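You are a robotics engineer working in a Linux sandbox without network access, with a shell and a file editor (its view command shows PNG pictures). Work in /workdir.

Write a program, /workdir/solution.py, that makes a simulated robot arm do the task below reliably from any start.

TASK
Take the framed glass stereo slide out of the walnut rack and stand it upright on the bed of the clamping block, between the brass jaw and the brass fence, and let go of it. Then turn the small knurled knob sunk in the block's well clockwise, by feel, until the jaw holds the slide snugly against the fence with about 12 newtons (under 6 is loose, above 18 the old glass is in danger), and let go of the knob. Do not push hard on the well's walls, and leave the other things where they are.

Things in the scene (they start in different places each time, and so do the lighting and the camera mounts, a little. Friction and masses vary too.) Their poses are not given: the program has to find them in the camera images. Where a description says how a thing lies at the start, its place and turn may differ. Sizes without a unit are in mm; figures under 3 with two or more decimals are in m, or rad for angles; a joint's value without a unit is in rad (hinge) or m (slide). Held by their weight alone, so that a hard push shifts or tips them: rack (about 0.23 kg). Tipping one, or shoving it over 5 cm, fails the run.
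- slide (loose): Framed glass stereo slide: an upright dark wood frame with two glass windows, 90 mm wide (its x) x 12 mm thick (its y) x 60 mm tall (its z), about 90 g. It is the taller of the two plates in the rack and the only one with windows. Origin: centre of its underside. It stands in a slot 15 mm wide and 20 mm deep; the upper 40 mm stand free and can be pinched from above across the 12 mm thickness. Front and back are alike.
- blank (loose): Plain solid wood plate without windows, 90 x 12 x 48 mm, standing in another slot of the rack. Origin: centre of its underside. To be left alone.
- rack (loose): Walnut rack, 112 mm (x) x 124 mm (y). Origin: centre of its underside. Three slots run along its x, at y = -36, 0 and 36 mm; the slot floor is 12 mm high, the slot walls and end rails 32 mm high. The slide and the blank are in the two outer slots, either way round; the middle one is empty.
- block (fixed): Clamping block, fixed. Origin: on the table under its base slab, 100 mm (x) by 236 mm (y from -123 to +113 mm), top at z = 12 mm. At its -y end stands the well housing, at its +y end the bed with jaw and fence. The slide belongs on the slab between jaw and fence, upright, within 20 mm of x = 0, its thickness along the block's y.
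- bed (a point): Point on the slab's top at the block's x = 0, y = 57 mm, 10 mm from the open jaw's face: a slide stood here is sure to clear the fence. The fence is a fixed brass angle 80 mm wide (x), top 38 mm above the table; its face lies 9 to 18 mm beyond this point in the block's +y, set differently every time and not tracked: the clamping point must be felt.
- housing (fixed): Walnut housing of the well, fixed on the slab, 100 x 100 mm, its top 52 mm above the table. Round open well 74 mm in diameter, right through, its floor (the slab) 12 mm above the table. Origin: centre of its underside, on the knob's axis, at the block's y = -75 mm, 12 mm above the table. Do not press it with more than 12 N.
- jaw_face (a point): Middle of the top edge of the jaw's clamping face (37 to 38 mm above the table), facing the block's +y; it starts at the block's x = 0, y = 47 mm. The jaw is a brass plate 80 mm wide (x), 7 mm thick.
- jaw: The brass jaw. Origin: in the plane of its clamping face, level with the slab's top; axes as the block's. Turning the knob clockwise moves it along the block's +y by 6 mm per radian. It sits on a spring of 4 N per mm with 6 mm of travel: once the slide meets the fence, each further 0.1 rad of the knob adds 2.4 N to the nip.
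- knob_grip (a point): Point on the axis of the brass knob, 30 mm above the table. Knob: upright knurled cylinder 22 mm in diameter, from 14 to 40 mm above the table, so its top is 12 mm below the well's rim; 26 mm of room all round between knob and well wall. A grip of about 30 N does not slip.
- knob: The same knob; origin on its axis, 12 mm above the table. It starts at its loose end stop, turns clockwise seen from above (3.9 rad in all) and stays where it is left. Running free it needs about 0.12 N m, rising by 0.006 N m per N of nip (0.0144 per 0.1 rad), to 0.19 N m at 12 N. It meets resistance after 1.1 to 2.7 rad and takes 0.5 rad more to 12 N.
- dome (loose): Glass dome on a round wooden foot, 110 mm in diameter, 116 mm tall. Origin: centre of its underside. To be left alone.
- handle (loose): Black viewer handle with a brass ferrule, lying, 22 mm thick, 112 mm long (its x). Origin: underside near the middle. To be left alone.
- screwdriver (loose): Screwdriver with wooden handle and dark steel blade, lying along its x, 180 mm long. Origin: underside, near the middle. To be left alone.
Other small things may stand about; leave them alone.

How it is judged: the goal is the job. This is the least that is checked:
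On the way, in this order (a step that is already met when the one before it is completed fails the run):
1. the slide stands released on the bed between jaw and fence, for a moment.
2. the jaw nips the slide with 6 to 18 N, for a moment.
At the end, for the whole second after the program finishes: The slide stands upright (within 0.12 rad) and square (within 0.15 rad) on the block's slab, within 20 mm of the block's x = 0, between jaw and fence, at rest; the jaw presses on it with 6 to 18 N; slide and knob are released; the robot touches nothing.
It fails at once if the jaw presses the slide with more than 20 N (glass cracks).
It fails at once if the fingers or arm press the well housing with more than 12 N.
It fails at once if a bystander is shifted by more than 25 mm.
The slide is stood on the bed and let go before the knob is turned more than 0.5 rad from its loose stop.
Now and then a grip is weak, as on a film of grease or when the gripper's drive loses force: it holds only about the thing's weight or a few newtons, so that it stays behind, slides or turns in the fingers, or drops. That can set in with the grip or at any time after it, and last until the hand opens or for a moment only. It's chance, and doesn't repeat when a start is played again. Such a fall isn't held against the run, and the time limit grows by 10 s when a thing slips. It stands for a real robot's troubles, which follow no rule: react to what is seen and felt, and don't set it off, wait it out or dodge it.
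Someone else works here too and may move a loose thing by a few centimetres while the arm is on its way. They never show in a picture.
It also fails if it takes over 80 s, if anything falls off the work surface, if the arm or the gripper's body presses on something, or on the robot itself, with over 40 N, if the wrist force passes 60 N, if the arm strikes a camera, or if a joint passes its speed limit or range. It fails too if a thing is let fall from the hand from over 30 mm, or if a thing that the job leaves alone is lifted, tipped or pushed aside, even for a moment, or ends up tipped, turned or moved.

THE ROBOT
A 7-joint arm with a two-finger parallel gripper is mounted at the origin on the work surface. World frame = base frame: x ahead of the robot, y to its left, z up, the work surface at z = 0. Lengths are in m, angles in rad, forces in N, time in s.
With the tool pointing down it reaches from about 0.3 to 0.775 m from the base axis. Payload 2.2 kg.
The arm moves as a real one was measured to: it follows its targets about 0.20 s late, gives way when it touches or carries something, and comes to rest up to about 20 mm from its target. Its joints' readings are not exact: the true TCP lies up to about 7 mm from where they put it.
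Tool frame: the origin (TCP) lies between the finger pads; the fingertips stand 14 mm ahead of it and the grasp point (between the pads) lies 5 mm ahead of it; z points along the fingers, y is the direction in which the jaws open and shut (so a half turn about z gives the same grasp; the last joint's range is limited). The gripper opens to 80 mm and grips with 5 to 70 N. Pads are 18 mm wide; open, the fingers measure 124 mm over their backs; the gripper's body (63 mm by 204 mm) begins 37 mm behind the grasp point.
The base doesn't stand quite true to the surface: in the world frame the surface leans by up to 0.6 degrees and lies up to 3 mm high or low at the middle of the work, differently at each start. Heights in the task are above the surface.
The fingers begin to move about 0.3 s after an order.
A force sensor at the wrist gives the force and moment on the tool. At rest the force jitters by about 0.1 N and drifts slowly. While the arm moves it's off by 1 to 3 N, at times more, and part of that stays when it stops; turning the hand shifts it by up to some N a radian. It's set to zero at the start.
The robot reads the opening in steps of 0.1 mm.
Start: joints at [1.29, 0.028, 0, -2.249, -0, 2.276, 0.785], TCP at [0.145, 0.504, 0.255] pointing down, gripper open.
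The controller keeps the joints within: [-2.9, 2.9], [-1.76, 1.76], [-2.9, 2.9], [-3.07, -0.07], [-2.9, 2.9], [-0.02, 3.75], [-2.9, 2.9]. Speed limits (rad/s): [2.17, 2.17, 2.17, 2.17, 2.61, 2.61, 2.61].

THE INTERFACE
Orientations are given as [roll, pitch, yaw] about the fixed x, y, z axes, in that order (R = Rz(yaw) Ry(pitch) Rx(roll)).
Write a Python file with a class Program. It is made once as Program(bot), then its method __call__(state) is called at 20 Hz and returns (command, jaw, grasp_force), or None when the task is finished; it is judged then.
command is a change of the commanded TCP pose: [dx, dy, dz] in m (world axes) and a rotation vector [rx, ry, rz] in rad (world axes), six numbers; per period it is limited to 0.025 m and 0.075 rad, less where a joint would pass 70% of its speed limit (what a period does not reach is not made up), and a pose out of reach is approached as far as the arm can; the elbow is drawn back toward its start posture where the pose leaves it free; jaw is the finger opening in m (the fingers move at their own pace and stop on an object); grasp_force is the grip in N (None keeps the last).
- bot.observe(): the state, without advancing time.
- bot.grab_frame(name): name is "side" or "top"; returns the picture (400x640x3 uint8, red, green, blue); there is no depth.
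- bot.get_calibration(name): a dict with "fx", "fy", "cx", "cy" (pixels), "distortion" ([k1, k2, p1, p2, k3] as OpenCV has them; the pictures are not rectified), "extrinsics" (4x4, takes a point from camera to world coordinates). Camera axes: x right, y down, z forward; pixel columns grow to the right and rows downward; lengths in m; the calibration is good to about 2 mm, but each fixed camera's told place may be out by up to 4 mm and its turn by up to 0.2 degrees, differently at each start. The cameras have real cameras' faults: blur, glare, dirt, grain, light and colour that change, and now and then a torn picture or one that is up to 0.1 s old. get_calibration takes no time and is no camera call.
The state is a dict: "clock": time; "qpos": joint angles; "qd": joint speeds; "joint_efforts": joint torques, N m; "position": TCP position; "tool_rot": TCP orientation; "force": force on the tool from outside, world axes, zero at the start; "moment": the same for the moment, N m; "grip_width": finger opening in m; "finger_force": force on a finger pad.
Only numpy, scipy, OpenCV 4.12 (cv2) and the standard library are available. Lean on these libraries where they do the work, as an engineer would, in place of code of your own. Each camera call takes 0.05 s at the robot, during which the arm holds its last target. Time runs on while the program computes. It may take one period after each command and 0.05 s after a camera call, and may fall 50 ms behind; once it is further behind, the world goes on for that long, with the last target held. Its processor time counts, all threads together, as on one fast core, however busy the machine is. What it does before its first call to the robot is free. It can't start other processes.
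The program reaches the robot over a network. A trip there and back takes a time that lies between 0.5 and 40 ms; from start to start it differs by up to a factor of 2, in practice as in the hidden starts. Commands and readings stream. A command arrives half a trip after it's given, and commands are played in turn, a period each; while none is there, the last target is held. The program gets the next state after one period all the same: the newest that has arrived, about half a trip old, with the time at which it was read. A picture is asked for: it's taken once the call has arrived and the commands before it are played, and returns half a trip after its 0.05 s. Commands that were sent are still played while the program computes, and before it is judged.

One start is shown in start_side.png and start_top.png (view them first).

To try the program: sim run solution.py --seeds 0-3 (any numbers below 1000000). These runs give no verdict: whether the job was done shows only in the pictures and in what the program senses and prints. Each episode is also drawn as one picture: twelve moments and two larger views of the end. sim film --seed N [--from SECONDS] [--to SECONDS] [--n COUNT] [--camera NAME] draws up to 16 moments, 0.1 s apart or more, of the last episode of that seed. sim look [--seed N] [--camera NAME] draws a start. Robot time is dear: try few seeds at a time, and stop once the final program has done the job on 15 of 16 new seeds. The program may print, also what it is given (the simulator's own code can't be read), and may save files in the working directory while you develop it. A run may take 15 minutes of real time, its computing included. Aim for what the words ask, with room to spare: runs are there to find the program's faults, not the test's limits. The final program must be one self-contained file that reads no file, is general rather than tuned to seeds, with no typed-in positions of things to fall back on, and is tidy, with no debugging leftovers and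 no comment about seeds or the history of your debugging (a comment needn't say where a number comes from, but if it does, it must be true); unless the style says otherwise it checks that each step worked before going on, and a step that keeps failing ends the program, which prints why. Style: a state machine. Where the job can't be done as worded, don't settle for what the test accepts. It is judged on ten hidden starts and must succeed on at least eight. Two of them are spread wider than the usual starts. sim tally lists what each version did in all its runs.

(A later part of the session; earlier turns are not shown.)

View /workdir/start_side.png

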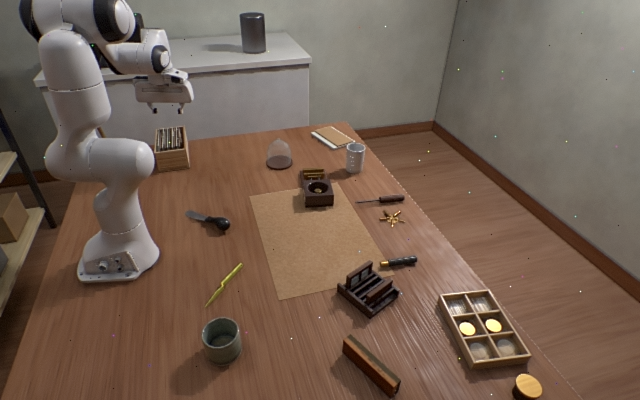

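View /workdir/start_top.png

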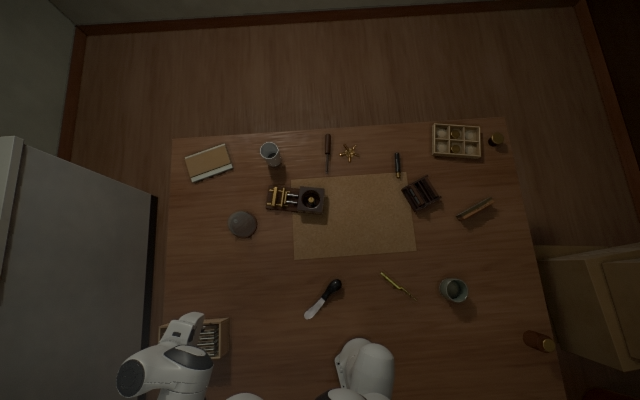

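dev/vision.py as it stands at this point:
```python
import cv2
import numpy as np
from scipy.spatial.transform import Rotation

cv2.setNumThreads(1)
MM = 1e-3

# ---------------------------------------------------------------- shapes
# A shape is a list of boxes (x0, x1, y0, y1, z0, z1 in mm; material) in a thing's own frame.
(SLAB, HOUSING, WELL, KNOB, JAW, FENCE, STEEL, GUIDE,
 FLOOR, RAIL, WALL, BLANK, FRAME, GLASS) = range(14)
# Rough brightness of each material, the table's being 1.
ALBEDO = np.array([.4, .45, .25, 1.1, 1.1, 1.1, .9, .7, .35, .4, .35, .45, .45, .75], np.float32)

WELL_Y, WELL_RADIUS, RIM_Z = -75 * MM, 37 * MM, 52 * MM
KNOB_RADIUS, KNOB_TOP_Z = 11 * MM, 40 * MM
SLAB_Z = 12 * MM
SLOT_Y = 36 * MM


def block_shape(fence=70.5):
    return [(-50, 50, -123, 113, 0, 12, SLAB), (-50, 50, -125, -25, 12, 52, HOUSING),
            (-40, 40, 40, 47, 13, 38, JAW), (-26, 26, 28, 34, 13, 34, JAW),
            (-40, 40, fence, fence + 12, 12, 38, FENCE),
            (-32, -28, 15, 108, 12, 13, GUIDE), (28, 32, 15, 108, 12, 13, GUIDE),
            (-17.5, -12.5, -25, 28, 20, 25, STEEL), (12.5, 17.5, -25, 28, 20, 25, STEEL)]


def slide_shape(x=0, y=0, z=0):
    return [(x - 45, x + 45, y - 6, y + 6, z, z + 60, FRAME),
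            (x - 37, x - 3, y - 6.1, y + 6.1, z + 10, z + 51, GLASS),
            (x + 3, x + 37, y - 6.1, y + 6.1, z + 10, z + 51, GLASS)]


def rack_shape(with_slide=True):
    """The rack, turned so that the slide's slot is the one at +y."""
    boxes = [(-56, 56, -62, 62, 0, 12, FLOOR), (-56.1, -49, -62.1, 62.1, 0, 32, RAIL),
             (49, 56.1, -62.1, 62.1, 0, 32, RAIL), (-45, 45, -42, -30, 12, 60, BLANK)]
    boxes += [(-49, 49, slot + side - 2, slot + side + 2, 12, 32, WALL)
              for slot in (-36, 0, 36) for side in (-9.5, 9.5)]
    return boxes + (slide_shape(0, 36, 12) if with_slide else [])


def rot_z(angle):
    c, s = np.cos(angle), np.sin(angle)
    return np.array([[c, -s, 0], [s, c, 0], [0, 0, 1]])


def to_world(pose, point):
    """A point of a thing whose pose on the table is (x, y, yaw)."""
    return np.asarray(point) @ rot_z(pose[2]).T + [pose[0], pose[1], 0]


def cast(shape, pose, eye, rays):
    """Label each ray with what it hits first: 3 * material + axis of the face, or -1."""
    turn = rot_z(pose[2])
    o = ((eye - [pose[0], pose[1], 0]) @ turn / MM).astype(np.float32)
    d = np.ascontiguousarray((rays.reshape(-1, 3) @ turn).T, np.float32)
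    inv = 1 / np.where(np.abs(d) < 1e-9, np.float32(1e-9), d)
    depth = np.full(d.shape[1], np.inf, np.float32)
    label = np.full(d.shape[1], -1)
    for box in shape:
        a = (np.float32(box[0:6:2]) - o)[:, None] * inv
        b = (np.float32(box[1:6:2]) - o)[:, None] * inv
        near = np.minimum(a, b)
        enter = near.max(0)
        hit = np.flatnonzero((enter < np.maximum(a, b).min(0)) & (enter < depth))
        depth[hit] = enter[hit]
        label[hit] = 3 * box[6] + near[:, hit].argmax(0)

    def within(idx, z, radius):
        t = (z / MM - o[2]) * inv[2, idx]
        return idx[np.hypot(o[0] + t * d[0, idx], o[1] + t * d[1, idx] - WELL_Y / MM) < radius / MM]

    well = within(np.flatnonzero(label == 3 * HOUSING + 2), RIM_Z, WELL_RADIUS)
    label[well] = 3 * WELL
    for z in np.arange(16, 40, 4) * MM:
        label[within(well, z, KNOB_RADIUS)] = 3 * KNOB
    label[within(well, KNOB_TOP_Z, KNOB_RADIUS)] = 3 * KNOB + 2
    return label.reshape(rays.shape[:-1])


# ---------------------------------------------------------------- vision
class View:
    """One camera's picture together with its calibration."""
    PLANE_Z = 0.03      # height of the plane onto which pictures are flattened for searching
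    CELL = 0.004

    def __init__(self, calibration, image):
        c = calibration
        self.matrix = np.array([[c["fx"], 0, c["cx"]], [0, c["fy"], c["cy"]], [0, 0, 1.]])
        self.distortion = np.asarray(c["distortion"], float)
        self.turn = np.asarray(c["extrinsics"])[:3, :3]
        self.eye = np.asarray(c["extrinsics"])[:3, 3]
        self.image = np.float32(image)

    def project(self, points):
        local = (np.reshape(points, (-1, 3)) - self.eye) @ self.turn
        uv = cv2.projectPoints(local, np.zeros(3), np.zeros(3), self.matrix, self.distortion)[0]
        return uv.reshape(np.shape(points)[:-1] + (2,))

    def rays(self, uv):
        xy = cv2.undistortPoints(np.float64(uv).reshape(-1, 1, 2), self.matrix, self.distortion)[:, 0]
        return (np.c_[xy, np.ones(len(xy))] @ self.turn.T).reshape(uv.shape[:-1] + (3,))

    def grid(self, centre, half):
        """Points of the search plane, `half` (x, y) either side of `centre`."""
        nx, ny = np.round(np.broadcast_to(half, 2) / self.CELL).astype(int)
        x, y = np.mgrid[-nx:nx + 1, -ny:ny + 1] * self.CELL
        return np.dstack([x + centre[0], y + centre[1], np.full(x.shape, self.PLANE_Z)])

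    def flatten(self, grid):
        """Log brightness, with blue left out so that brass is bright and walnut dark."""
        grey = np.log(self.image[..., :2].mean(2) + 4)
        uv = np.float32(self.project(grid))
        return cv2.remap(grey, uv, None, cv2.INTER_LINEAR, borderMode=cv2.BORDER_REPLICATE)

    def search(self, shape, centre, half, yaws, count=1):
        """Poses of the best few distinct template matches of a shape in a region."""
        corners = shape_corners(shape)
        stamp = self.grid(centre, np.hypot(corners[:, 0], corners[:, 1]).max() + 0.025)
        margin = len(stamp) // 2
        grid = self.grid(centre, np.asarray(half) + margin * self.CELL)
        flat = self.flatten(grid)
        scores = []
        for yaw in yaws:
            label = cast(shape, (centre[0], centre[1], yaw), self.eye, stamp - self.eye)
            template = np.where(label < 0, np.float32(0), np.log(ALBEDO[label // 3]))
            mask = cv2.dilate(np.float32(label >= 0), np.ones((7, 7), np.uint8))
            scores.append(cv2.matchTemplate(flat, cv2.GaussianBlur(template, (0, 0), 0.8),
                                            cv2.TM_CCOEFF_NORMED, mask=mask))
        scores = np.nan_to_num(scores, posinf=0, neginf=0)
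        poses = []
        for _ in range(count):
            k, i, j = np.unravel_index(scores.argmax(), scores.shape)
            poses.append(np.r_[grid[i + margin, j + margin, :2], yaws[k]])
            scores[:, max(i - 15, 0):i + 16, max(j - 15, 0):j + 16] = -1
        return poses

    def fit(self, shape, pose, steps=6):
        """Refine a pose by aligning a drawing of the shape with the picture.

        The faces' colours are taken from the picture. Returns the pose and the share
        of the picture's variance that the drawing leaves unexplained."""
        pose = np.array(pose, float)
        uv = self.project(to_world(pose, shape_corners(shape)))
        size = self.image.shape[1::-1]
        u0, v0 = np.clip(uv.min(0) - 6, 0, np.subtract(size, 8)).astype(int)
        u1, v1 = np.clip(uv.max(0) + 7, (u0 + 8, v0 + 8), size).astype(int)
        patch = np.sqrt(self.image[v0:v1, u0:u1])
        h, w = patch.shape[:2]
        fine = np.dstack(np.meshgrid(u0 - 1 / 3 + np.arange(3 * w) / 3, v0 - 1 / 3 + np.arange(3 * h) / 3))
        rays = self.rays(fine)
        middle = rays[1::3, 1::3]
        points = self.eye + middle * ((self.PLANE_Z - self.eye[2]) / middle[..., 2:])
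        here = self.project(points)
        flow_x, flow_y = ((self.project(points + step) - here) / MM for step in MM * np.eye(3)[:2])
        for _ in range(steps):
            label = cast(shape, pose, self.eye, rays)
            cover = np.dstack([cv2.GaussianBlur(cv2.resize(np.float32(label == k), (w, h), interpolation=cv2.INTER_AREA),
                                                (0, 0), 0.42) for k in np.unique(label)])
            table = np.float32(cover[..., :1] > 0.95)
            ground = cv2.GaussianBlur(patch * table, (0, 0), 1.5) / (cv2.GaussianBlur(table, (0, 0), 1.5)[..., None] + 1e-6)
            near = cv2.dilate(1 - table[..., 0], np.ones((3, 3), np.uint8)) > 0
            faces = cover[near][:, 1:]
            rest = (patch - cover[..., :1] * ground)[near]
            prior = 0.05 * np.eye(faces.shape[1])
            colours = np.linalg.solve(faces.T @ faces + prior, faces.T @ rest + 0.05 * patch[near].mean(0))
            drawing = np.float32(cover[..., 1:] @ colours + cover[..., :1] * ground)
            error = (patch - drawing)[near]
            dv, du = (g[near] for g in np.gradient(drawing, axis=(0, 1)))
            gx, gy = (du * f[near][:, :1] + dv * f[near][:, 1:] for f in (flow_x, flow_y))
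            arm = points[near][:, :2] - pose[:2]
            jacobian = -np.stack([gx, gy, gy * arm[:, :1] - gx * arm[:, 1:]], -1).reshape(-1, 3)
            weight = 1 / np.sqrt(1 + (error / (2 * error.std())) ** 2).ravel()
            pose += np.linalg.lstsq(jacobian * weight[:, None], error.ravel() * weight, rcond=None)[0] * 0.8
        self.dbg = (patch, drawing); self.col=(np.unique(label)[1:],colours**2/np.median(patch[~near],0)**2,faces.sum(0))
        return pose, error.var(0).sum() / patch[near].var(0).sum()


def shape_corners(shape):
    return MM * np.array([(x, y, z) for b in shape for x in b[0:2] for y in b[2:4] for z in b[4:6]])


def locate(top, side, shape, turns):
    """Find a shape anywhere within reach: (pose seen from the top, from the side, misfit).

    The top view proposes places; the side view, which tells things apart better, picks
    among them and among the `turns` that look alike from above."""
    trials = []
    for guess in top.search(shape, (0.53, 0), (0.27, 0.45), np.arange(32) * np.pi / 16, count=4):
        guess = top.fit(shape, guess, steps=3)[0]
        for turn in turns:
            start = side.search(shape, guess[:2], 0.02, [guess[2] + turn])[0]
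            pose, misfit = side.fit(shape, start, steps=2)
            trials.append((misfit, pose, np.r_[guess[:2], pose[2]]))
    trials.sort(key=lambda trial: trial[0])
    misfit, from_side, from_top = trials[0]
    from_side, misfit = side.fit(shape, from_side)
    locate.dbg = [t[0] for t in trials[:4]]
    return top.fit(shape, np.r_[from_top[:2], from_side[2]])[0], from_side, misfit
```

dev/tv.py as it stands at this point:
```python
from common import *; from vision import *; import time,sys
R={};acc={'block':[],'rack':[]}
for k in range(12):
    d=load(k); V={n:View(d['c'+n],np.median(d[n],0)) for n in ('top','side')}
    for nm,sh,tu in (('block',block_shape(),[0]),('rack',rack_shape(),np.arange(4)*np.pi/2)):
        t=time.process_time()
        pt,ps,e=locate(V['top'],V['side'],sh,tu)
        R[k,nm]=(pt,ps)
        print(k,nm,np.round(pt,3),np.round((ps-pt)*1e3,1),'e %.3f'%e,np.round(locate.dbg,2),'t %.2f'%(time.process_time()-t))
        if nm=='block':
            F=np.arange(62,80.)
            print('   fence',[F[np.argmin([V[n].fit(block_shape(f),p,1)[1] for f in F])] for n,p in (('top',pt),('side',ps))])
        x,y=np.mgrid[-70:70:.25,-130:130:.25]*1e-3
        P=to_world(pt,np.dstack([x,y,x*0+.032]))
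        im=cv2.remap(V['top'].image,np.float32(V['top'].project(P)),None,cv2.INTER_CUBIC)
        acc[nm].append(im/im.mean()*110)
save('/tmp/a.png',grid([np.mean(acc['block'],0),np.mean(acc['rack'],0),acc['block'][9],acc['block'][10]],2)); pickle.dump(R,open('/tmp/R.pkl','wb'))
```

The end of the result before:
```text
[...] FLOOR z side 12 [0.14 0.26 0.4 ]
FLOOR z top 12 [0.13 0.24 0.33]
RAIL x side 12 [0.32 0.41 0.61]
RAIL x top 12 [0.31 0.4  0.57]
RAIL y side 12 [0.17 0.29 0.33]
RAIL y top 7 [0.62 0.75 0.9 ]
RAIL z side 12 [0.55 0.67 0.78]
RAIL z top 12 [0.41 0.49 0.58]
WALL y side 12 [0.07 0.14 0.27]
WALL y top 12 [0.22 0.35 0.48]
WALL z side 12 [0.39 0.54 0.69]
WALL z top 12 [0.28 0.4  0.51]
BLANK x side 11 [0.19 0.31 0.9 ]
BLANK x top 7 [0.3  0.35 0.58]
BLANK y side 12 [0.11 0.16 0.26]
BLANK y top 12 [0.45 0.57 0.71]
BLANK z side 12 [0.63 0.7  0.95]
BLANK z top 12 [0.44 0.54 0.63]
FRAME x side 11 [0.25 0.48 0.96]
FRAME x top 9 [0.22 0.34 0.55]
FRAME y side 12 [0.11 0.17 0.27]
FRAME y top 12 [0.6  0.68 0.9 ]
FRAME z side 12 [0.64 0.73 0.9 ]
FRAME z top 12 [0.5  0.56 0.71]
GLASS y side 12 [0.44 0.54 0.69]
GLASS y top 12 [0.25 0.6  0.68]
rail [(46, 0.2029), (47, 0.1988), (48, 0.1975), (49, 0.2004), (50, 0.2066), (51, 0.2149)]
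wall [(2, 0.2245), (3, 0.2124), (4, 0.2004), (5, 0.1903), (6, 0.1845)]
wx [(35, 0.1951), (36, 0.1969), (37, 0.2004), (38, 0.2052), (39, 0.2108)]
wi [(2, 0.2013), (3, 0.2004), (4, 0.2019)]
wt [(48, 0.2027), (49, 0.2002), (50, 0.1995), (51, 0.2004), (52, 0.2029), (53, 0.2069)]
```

```bash
cd /workdir/dev; python3 - <<'E'
s=open('vision.py').read()
a=s.index('# Rough bright');b=s.index('WELL_Y, WELL_R')
s=s[:a]+'''# Typical brightness of each material's upright and level faces, the table's being 1.
SHADES = [(.28, .5), (.3, .65), (.2, .2), (.55, 1.3), (.5, 1.3), (.55, 1.3), (.4, 1.2), (.7, .7),
          (.22, .25), (.35, .55), (.16, .45), (.2, .6), (.2, .62), (.55, .55)]
LOG_SHADE = np.log(np.float32([v for upright, level in SHADES for v in (upright, upright, level)] + [1]))

'''+s[b:]
s=s.replace("template = np.where(label < 0, np.float32(0), np.log(ALBEDO[label // 3]))","template = LOG_SHADE[label]")
s=s.replace("x - 37,","x - 36,").replace("x + 37,","x + 36,").replace("z + 51","z + 50").replace("-49","-48").replace("49,","48,").replace("side - 2, slot + side + 2","side - 3, slot + side + 3").replace("(-9.5, 9.5)","(-10.5, 10.5)")
s=s.replace("poses.append(np.r_[grid[i + margin, j + margin, :2], yaws[k]])","poses.append((scores[k, i, j], np.r_[grid[i + margin, j + margin, :2], yaws[k]]))")
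s=s[:s.index('def locate')]+'''def locate(top, side, shape, turns):
    """Find a shape anywhere within reach: (pose seen from the top, from the side, misfit).

    The top view proposes places; the side view, which tells things apart better, picks
    among them and among the `turns` that look alike from above."""
    matches = []
    for top_score, guess in top.search(shape, (0.53, 0), (0.27, 0.45), np.arange(32) * np.pi / 16, count=4):
        for turn in turns:
            score, pose = side.search(shape, guess[:2], 0.02, guess[2] + turn + np.array([-0.1, 0, 0.1]))[0]
            matches.append((top_score + score, pose, guess))
    matches.sort(key=lambda match: -match[0])
    fits = [(score, *side.fit(shape, pose), guess) for score, pose, guess in matches[:3]]
    _, from_side, misfit, guess = max(fits, key=lambda fit: fit[0] - fit[2])
    locate.dbg = [(f[0],f[2]) for f in fits]
    return top.fit(shape, np.r_[guess[:2], from_side[2]], steps=8)[0], from_side, misfit
'''
open('vision.py','w').write(s)
E
sed -i 's/np.round(locate.dbg,2)/np.round(locate.dbg,2).tolist()/; s/F\[np.argmin/float(F[np.argmin/; s/for f in F\])\]/for f in F])])/' tv.py; OMP_NUM_THREADS=1 python3 tv.py
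```

```text
0 block [0.547 0.176 5.94 ] [-5.3 -1.1  5.5] e 0.132 [[1.4700000286102295, 0.12999999523162842], [1.1100000143051147, 0.6000000238418579], [1.0299999713897705, 0.6899999976158142]] t 0.68
   fence [73.0, 72.0]
0 rack [ 0.529 -0.243  9.105] [-5.4 -2.5  0.1] e 0.172 [[1.6799999475479126, 0.17000000178813934], [1.3899999856948853, 0.3799999952316284], [1.3600000143051147, 0.6399999856948853]] t 0.60
1 block [0.635 0.154 0.321] [  2.9 -14.7  -9.6] e 0.192 [[1.7100000381469727, 0.1899999976158142], [1.4700000286102295, 0.1899999976158142], [1.3799999952316284, 0.2199999988079071]] t 0.55
   fence [68.0, 64.0]
1 rack [ 0.601 -0.176  6.144] [  3.1 -12.8 -13.8] e 0.161 [[1.7000000476837158, 0.1599999964237213], [1.5, 0.5600000023841858], [1.4800000190734863, 0.5899999737739563]] t 0.59
2 block [0.561 0.145 5.997] [-3.4  1.1 10.2] e 0.180 [[1.6100000143051147, 0.18000000715255737], [1.340000033378601, 0.2800000011920929], [1.2999999523162842, 0.4000000059604645]] t 0.52
   fence [76.0, 70.0]
2 rack [ 0.561 -0.137  6.506] [-2.   1.  13.8] e 0.178 [[1.659999966621399, 0.18000000715255737], [1.4299999475479126, 0.3700000047683716], [1.409999966621399, 0.5400000214576721]] t 0.61
3 block [0.501 0.134 0.061] [ -0.6  -9.4 -16. ] e 0.167 [[1.590000033378601, 0.17000000178813934], [1.350000023841858, 0.2199999988079071], [1.2999999523162842, 0.28999999165534973]] t 0.53
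   fence [71.0, 63.0]
3 rack [ 0.565 -0.181  3.766] [-0.2 -4.2 16.8] e 0.204 [[1.590000033378601, 0.20000000298023224], [1.4900000095367432, 0.27000001072883606], [1.3700000047683716, 0.550000011920929]] t 0.61
4 block [0.56  0.022 5.991] [-0.3  3.8  6.2] e 0.126 [[1.5399999618530273, 0.12999999523162842], [1.340000033378601, 0.23000000417232513], [1.309999942779541, 0.2800000011920929]] t 0.54
   fence [75.0, 70.0]
4 rack [ 0.591 -0.282  6.098] [1.9 3.  5.7] e 0.169 [[1.649999976158142, 0.17000000178813934], [1.3700000047683716, 0.6700000166893005], [1.3700000047683716, 0.6899999976158142]] t 0.62
5 block [0.653 0.134 6.141] [  2.5   0.3 -19.7] e 0.154 [[1.6100000143051147, 0.15000000596046448], [1.399999976158142, 0.20999999344348907], [1.3300000429153442, 0.2800000011920929]] t 0.54
   fence [78.0, 73.0]
5 rack [ 0.598 -0.253  3.141] [ 0.9 -4.6  1.3] e 0.174 [[1.5800000429153442, 0.17000000178813934], [1.3300000429153442, 0.41999998688697815], [1.2799999713897705, 0.5299999713897705]] t 0.63
6 block [ 0.624  0.068 -0.085] [ 4.   6.1 -6.7] e 0.113 [[1.5800000429153442, 0.10999999940395355], [1.350000023841858, 0.23999999463558197], [1.2899999618530273, 0.36000001430511475]] t 0.55
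   fence [66.0, 67.0]
6 rack [ 0.587 -0.299  9.288] [  0.7   5.4 -13.9] e 0.146 [[1.6200000047683716, 0.15000000596046448], [1.3200000524520874, 0.41999998688697815], [1.2699999809265137, 0.6000000238418579]] t 0.62
7 block [0.567 0.228 6.088] [-1.7  5.5  8.5] e 0.097 [[1.690000057220459, 0.10000000149011612], [1.3899999856948853, 0.23000000417232513], [1.3200000524520874, 0.2199999988079071]] t 0.54
   fence [71.0, 71.0]
7 rack [ 0.514 -0.151  3.426] [-1.6  0.2  4.6] e 0.118 [[1.7100000381469727, 0.11999999731779099], [1.4500000476837158, 0.33000001311302185], [1.3799999952316284, 0.44999998807907104]] t 0.65
8 block [0.51  0.149 0.2  ] [-1.2 -7.5 -5.5] e 0.139 [[1.7599999904632568, 0.14000000059604645], [1.399999976158142, 0.17000000178813934], [1.399999976158142, 0.14000000059604645]] t 0.58
   fence [74.0, 67.0]
8 rack [ 0.562 -0.139  6.159] [ -2.8  -4.4 -11.1] e 0.126 [[1.7100000381469727, 0.12999999523162842], [1.4600000381469727, 0.550000011920929], [1.440000057220459, 0.5400000214576721]] t 0.58
9 block [0.696 0.143 0.2  ] [ -9.4  -1.9 -12.9] e 0.178 [[1.590000033378601, 0.18000000715255737], [1.350000023841858, 0.20999999344348907], [1.2699999809265137, 0.3199999928474426]] t 0.57
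   fence [74.0, 66.0]
9 rack [ 0.524 -0.133  6.252] [-9.3  0.   5.5] e 0.190 [[1.6799999475479126, 0.1899999976158142], [1.4900000095367432, 0.6399999856948853], [1.4700000286102295, 0.6100000143051147]] t 0.61
10 block [0.587 0.056 6.036] [-0.8  9.4  5.5] e 0.108 [[1.6799999475479126, 0.10999999940395355], [1.3600000143051147, 0.17000000178813934], [1.3300000429153442, 0.23000000417232513]] t 0.54
   fence [78.0, 74.0]
10 rack [ 0.608 -0.248  3.096] [-1.3  5.4 -0.1] e 0.086 [[1.7100000381469727, 0.09000000357627869], [1.5299999713897705, 0.28999999165534973], [1.440000057220459, 0.3700000047683716]] t 0.61
11 block [0.564 0.062 5.957] [ 4.9 -1.2 -3.2] e 0.154 [[1.5199999809265137, 0.15000000596046448], [1.159999966621399, 0.3400000035762787], [1.0, 0.5199999809265137]] t 0.54
   fence [75.0, 67.0]
11 rack [ 0.507 -0.254  3.599] [ 5.7 -1.1  0.7] e 0.111 [[1.5299999713897705, 0.10999999940395355], [1.3700000047683716, 0.33000001311302185], [1.340000033378601, 0.5099999904632568]] t 0.66
```

```bash
cd /workdir/dev; cat > e1_body.py <<'E'

import pickle
def down(yaw): return Rotation.from_euler('xyz',[np.pi,0,yaw])
class Program:
    def __init__(s,bot): s.bot=bot; s.g=None; s.log=[]; s.jaw=0.0; s.tag=''
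    def __call__(s,st):
        s.st=st
        if s.g is None:
            s.p=st['position'].copy(); s.R=Rotation.from_euler('xyz',st['tool_rot']); s.g=s.run()
        try: p,R=next(s.g)
        except StopIteration:
            pickle.dump(s.log,open('/workdir/dev/log1.pkl','wb')); return None
        c=np.r_[p-s.p,(R*s.R.inv()).as_rotvec()]; s.p=p.copy(); s.R=R
        s.log.append(dict(st,cp=p.copy(),cr=R.as_euler('xyz'),tag=s.tag))
        return c,s.jaw,20
    def mv(s,p,R,T):
        p0,R0=s.p.copy(),s.R; rv=(R*R0.inv()).as_rotvec(); n=int(T*20)
        for i in range(1,n+1):
            u=i/n; u=u*u*(3-2*u); yield p0+(p-p0)*u,Rotation.from_rotvec(rv*u)*R0
    def lin(s,d,T):
        n=int(T*20)
        for i in range(n): yield s.p+np.array(d)/n,s.R
    def w(s,T):
        for i in range(int(T*20)): yield s.p,s.R
    def run(s):
        V={n:View(s.bot.get_calibration(n),np.median([s.bot.grab_frame(n) for _ in range(3)],0)) for n in ('top','side')}
        pt,ps,e=locate(V['top'],V['side'],block_shape(),[0]); B=(pt+ps)/2; print(B)
        yield from s.w(.2)
        yield from s.mv(to_world(B,[0,WELL_Y,.11]),down(B[2]),2.5)
        yield from s.w(1.5)
        for ax in range(3):
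            d=np.eye(3)[ax]
            yield from s.lin(d*.02,1); yield from s.w(.6); yield from s.lin(-d*.02,1); yield from s.w(.6)
        for i in range(5):
            yield from s.lin([.002,.002,.002],.05); yield from s.w(.45)
        # closed-loop onto the housing corner
        tgt=to_world(B,[.0,WELL_Y+.043,.085])
        for i in range(60):
            yield s.p+np.clip(.1*(tgt-s.st['position']),-.003,.003),Rotation.from_rotvec(.1*(down(B[2])*Rotation.from_euler('xyz',s.st['tool_rot']).inv()).as_rotvec())*s.R
        f0=s.st['force'].copy()
        for i in range(80):
            if s.st['force'][2]-f0[2]>5: break
            yield s.p+[0,0,-.00075],s.R
        yield from s.w(.8)
        yield from s.lin([0,0,.04],1.5); yield from s.w(.5)
        R=s.R
        for i in range(60): yield s.p,Rotation.from_rotvec([0,0,-.025])*s.R
        yield from s.w(.6)
        for i in range(60): yield s.p,Rotation.from_rotvec([0,0,.025])*s.R
        yield from s.w(.6)
E
cat vision.py e1_body.py > e1.py; cd ..; sim run dev/e1.py --seeds 0; python3 -c "import matplotlib" ; cat > dev/plot.py <<'E'
import numpy as np,cv2
def plot(t,panels,fn,marks=(),W=1900,H=190):
    out=[];cols=[(0,0,220),(0,150,0),(220,0,0),(0,160,200),(160,0,160),(0,0,0)]
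    X=lambda a:(60+(np.asarray(a)-t[0])/(t[-1]-t[0])*(W-70))
    for name,Y in panels:
        Y=np.asarray(Y,float).reshape(len(t),-1); im=np.full((H,W,3),255,np.uint8)
        lo,hi=np.nanmin(Y),np.nanmax(Y); hi+=1e-9
        for v in np.linspace(lo,hi,5):
            y=int(H-10-(v-lo)/(hi-lo)*(H-25)); cv2.line(im,(60,y),(W,y),(225,225,225)); cv2.putText(im,'%.3g'%v,(0,y+4),0,.4,(0,0,0))
        for s in np.arange(np.ceil(t[0]),t[-1]): cv2.line(im,(int(X(s)),0),(int(X(s)),H),(225,225,225)); cv2.putText(im,'%d'%s,(int(X(s)),H-1),0,.35,(0,0,0))
        for s,m in marks: cv2.line(im,(int(X(s)),0),(int(X(s)),H),(150,150,150)); (not out) and cv2.putText(im,m,(int(X(s)),30+12*(hash(m)%4)),0,.4,(0,0,0))
        for j in range(Y.shape[1]): cv2.polylines(im,[np.int32(np.c_[X(t),H-10-(Y[:,j]-lo)/(hi-lo)*(H-25)]*16)],False,cols[j%6],1,cv2.LINE_AA,4)
        cv2.putText(im,name,(70,12),0,.5,(0,0,0)); out.append(im)
    cv2.imwrite(fn,np.vstack(out))
E
cd dev; python3 -c "
from plot import *; import pickle
L=pickle.load(open('log1.pkl','rb'))[55:]; A=lambda k:np.array([l[k] for l in L]); t=A('clock')
wr=lambda a:(a+np.pi)%(2*np.pi)-np.pi
plot(t,[(n,np.c_[A('position')[:,i],A('cp')[:,i]]*1e3) for i,n in enumerate('xyz')]+[('err',(A('position')-A('cp'))*1e3),('rot err',wr(A('tool_rot')-A('cr'))),('F',A('force')),('M',A('moment')),('Mz',A('moment')[:,2])],'/tmp/p.png')"
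```

View /tmp/p.png

```text
seed 0: ran (33.19 s, 0.5 s of it while the program computed)
  peaks (forces smoothed over 0.04 s; joint_speed as a share of its limit): {'wrist_N': 6.63, 'joint_speed': 0.21}
  printed:
    [0.54412755 0.1750791  5.94268255]
seed 0 drawn, picture: /workdir/pics/film_13_0.png
1 run
Traceback (most recent call last):
  File "<string>", line 1, in <module>
    import matplotlib
ModuleNotFoundError: No module named 'matplotlib'
```

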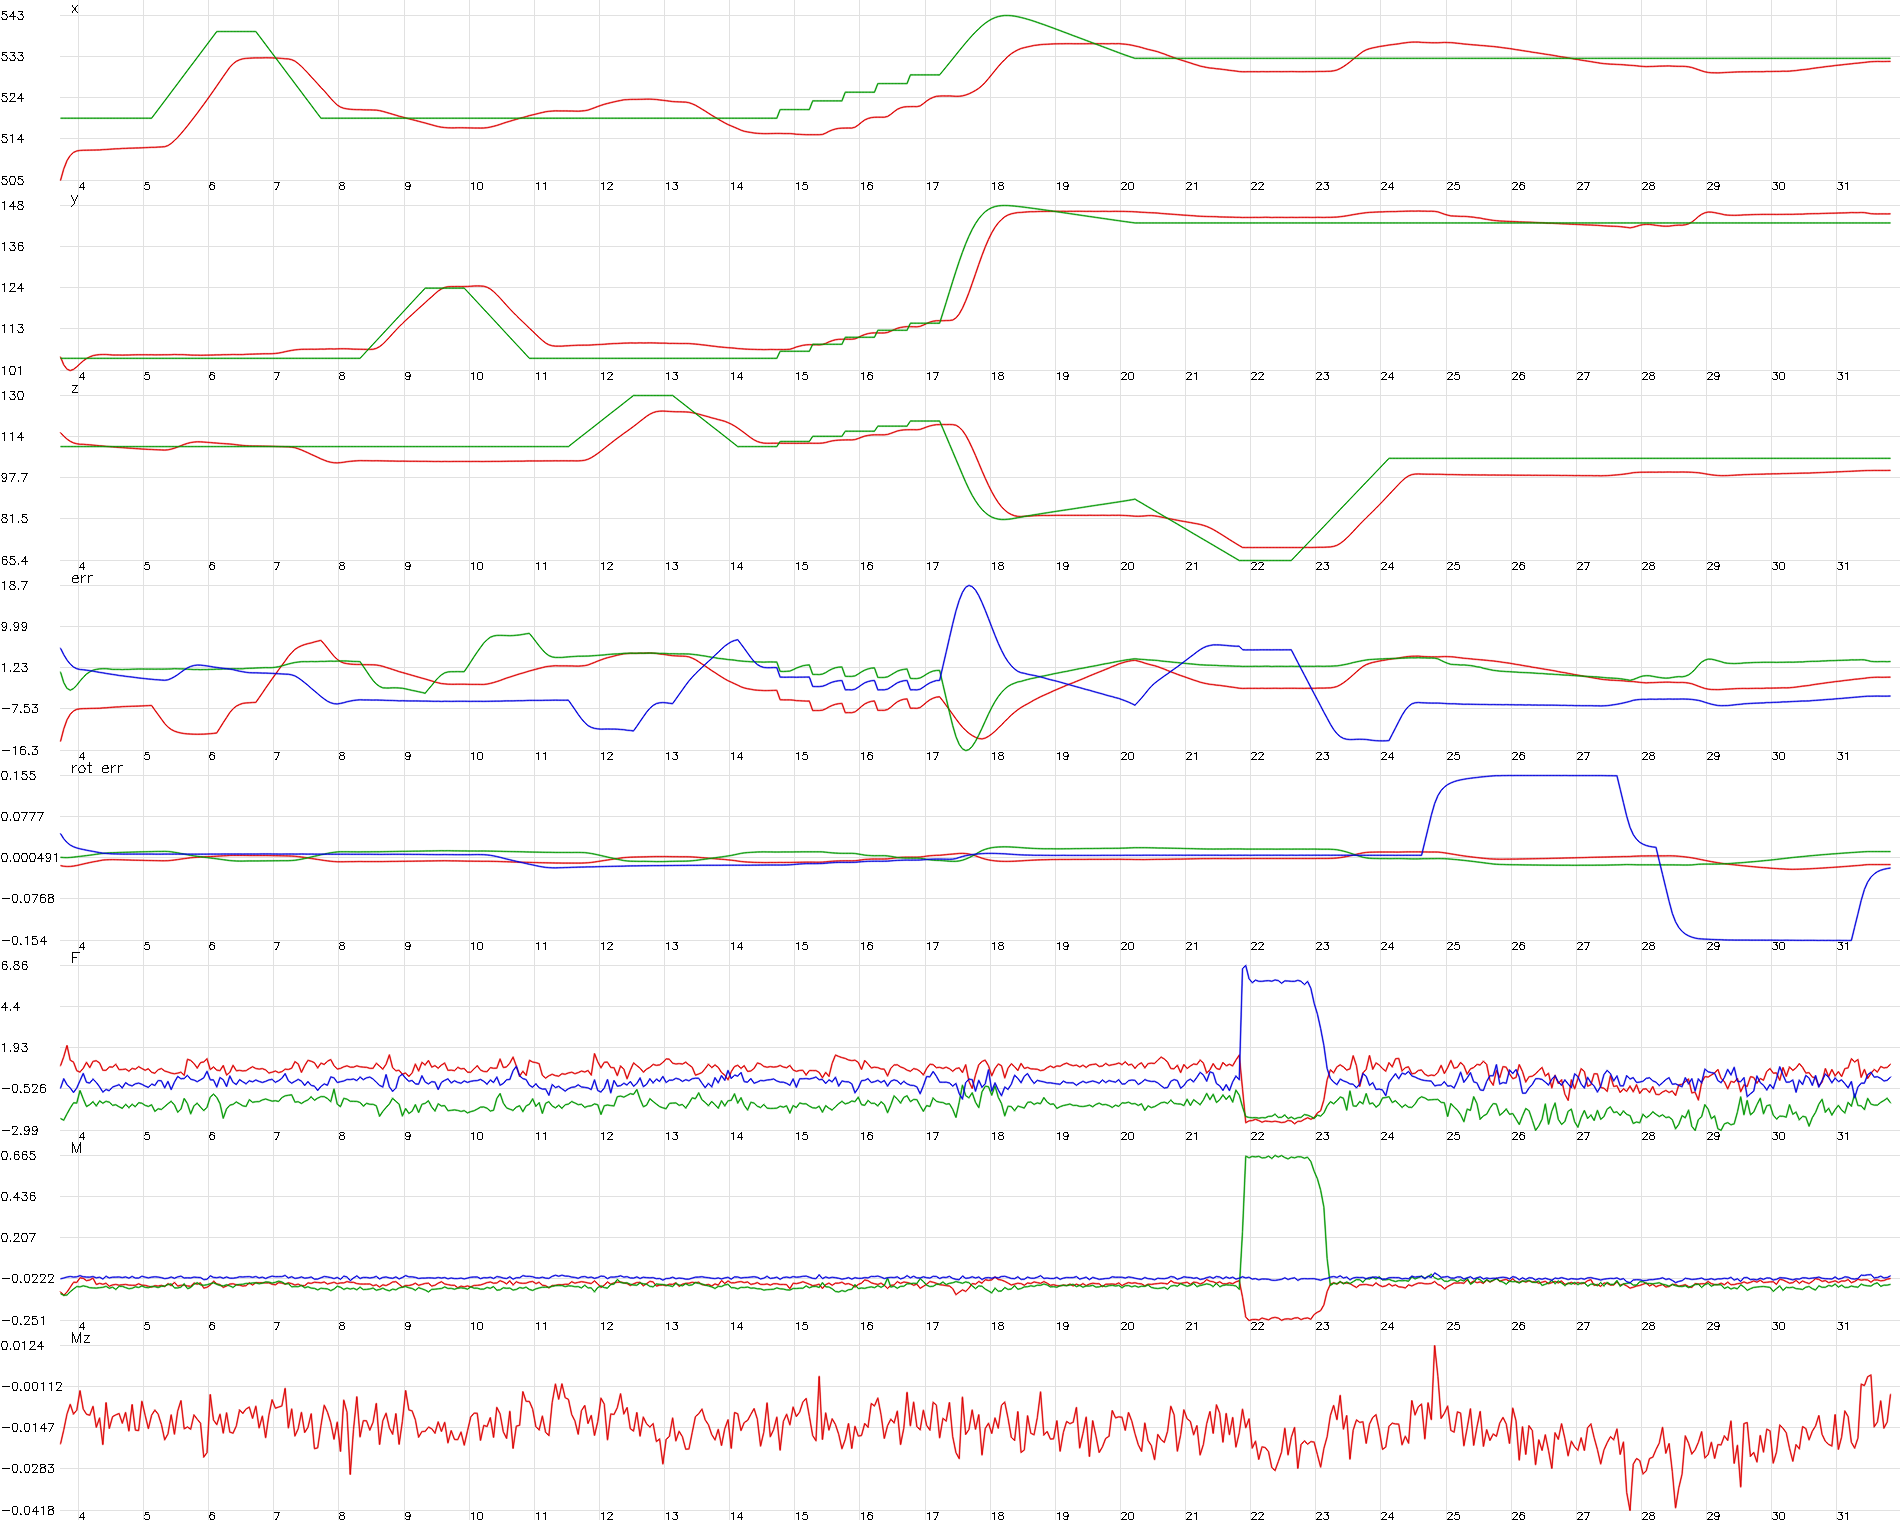

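```bash
cd /workdir/dev; cat > kin.py <<'E'
import numpy as np
from scipy.spatial.transform import Rotation
DH=[(0,.333,0),(0,0,-np.pi/2),(0,.316,np.pi/2),(.0825,0,np.pi/2),(-.0825,.384,-np.pi/2),(0,0,np.pi/2),(.088,0,np.pi/2)]
def frames(q):
    T=np.eye(4);o=[]
    for (a,d,al),t in zip(DH,q):
        c,s,ca,sa=np.cos(t),np.sin(t),np.cos(al),np.sin(al)
        T=T@np.array([[c,-s,0,a],[s*ca,c*ca,-sa,-d*sa],[s*sa,c*sa,ca,d*ca],[0,0,0,1]]);o.append(T)
    return np.array(o)
def jac(q,p):
    F=frames(q);z=F[:,:3,2];return np.vstack([np.cross(z,p-F[:,:3,3]).T,z.T])
E
python3 -c "
from plot import *; from kin import *; import pickle
LL=pickle.load(open('log1.pkl','rb'))
for l in LL[::150]:
    T=frames(l['qpos'])[-1]; print(T[:3,:3].T@(l['position']-T[:3,3]),l['qpos'].round(3))
L=LL[55:]; A=lambda k:np.array([l[k] for l in L]); t=A('clock')
E=[]
for l in L:
    J=jac(l['qpos'],l['position']); e=np.r_[l['cp']-l['position'],(Rotation.from_euler('xyz',l['cr'])*Rotation.from_euler('xyz',l['tool_rot']).inv()).as_rotvec()]
    E.append(np.insert(np.linalg.solve(np.delete(J,2,1),e),2,0))
E=np.array(E);q=A('qpos');v=np.gradient(q,axis=0)*20
plot(t,[('j%d err, 0.2v'%(j+1),np.clip(np.c_[E[:,j],.2*v[:,j],E[:,j]-.25*v[:,j]]*1e3,-30,30)) for j in range(7)],'/tmp/p.png',H=220)
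print(np.diff(t).min(),np.diff(t).max())
"
```

View /tmp/p.png

View /workdir/pics/film_13_0.png

```text
[-3.73485048e-16 -4.22984820e-16  2.05600000e-01] [ 1.29   0.029  0.    -2.255 -0.     2.276  0.785]
[-5.56944305e-16 -1.04688256e-17  2.05600000e-01] [ 0.277  0.343 -0.071 -2.277  0.049  2.606  1.286]
[-5.11328470e-16 -1.05867753e-16  2.05600000e-01] [ 0.228  0.315 -0.017 -2.292  0.012  2.598  1.334]
[-4.32379556e-16 -1.90511764e-16  2.05600000e-01] [ 2.630e-01  4.480e-01  3.000e-03 -2.216e+00 -2.000e-03  2.673e+00
  1.393e+00]
[-4.61929195e-16 -1.76052016e-16  2.05600000e-01] [ 0.241  0.391  0.027 -2.214 -0.053  2.599  1.722]
0.04999999999999716 0.05000000000000071
```

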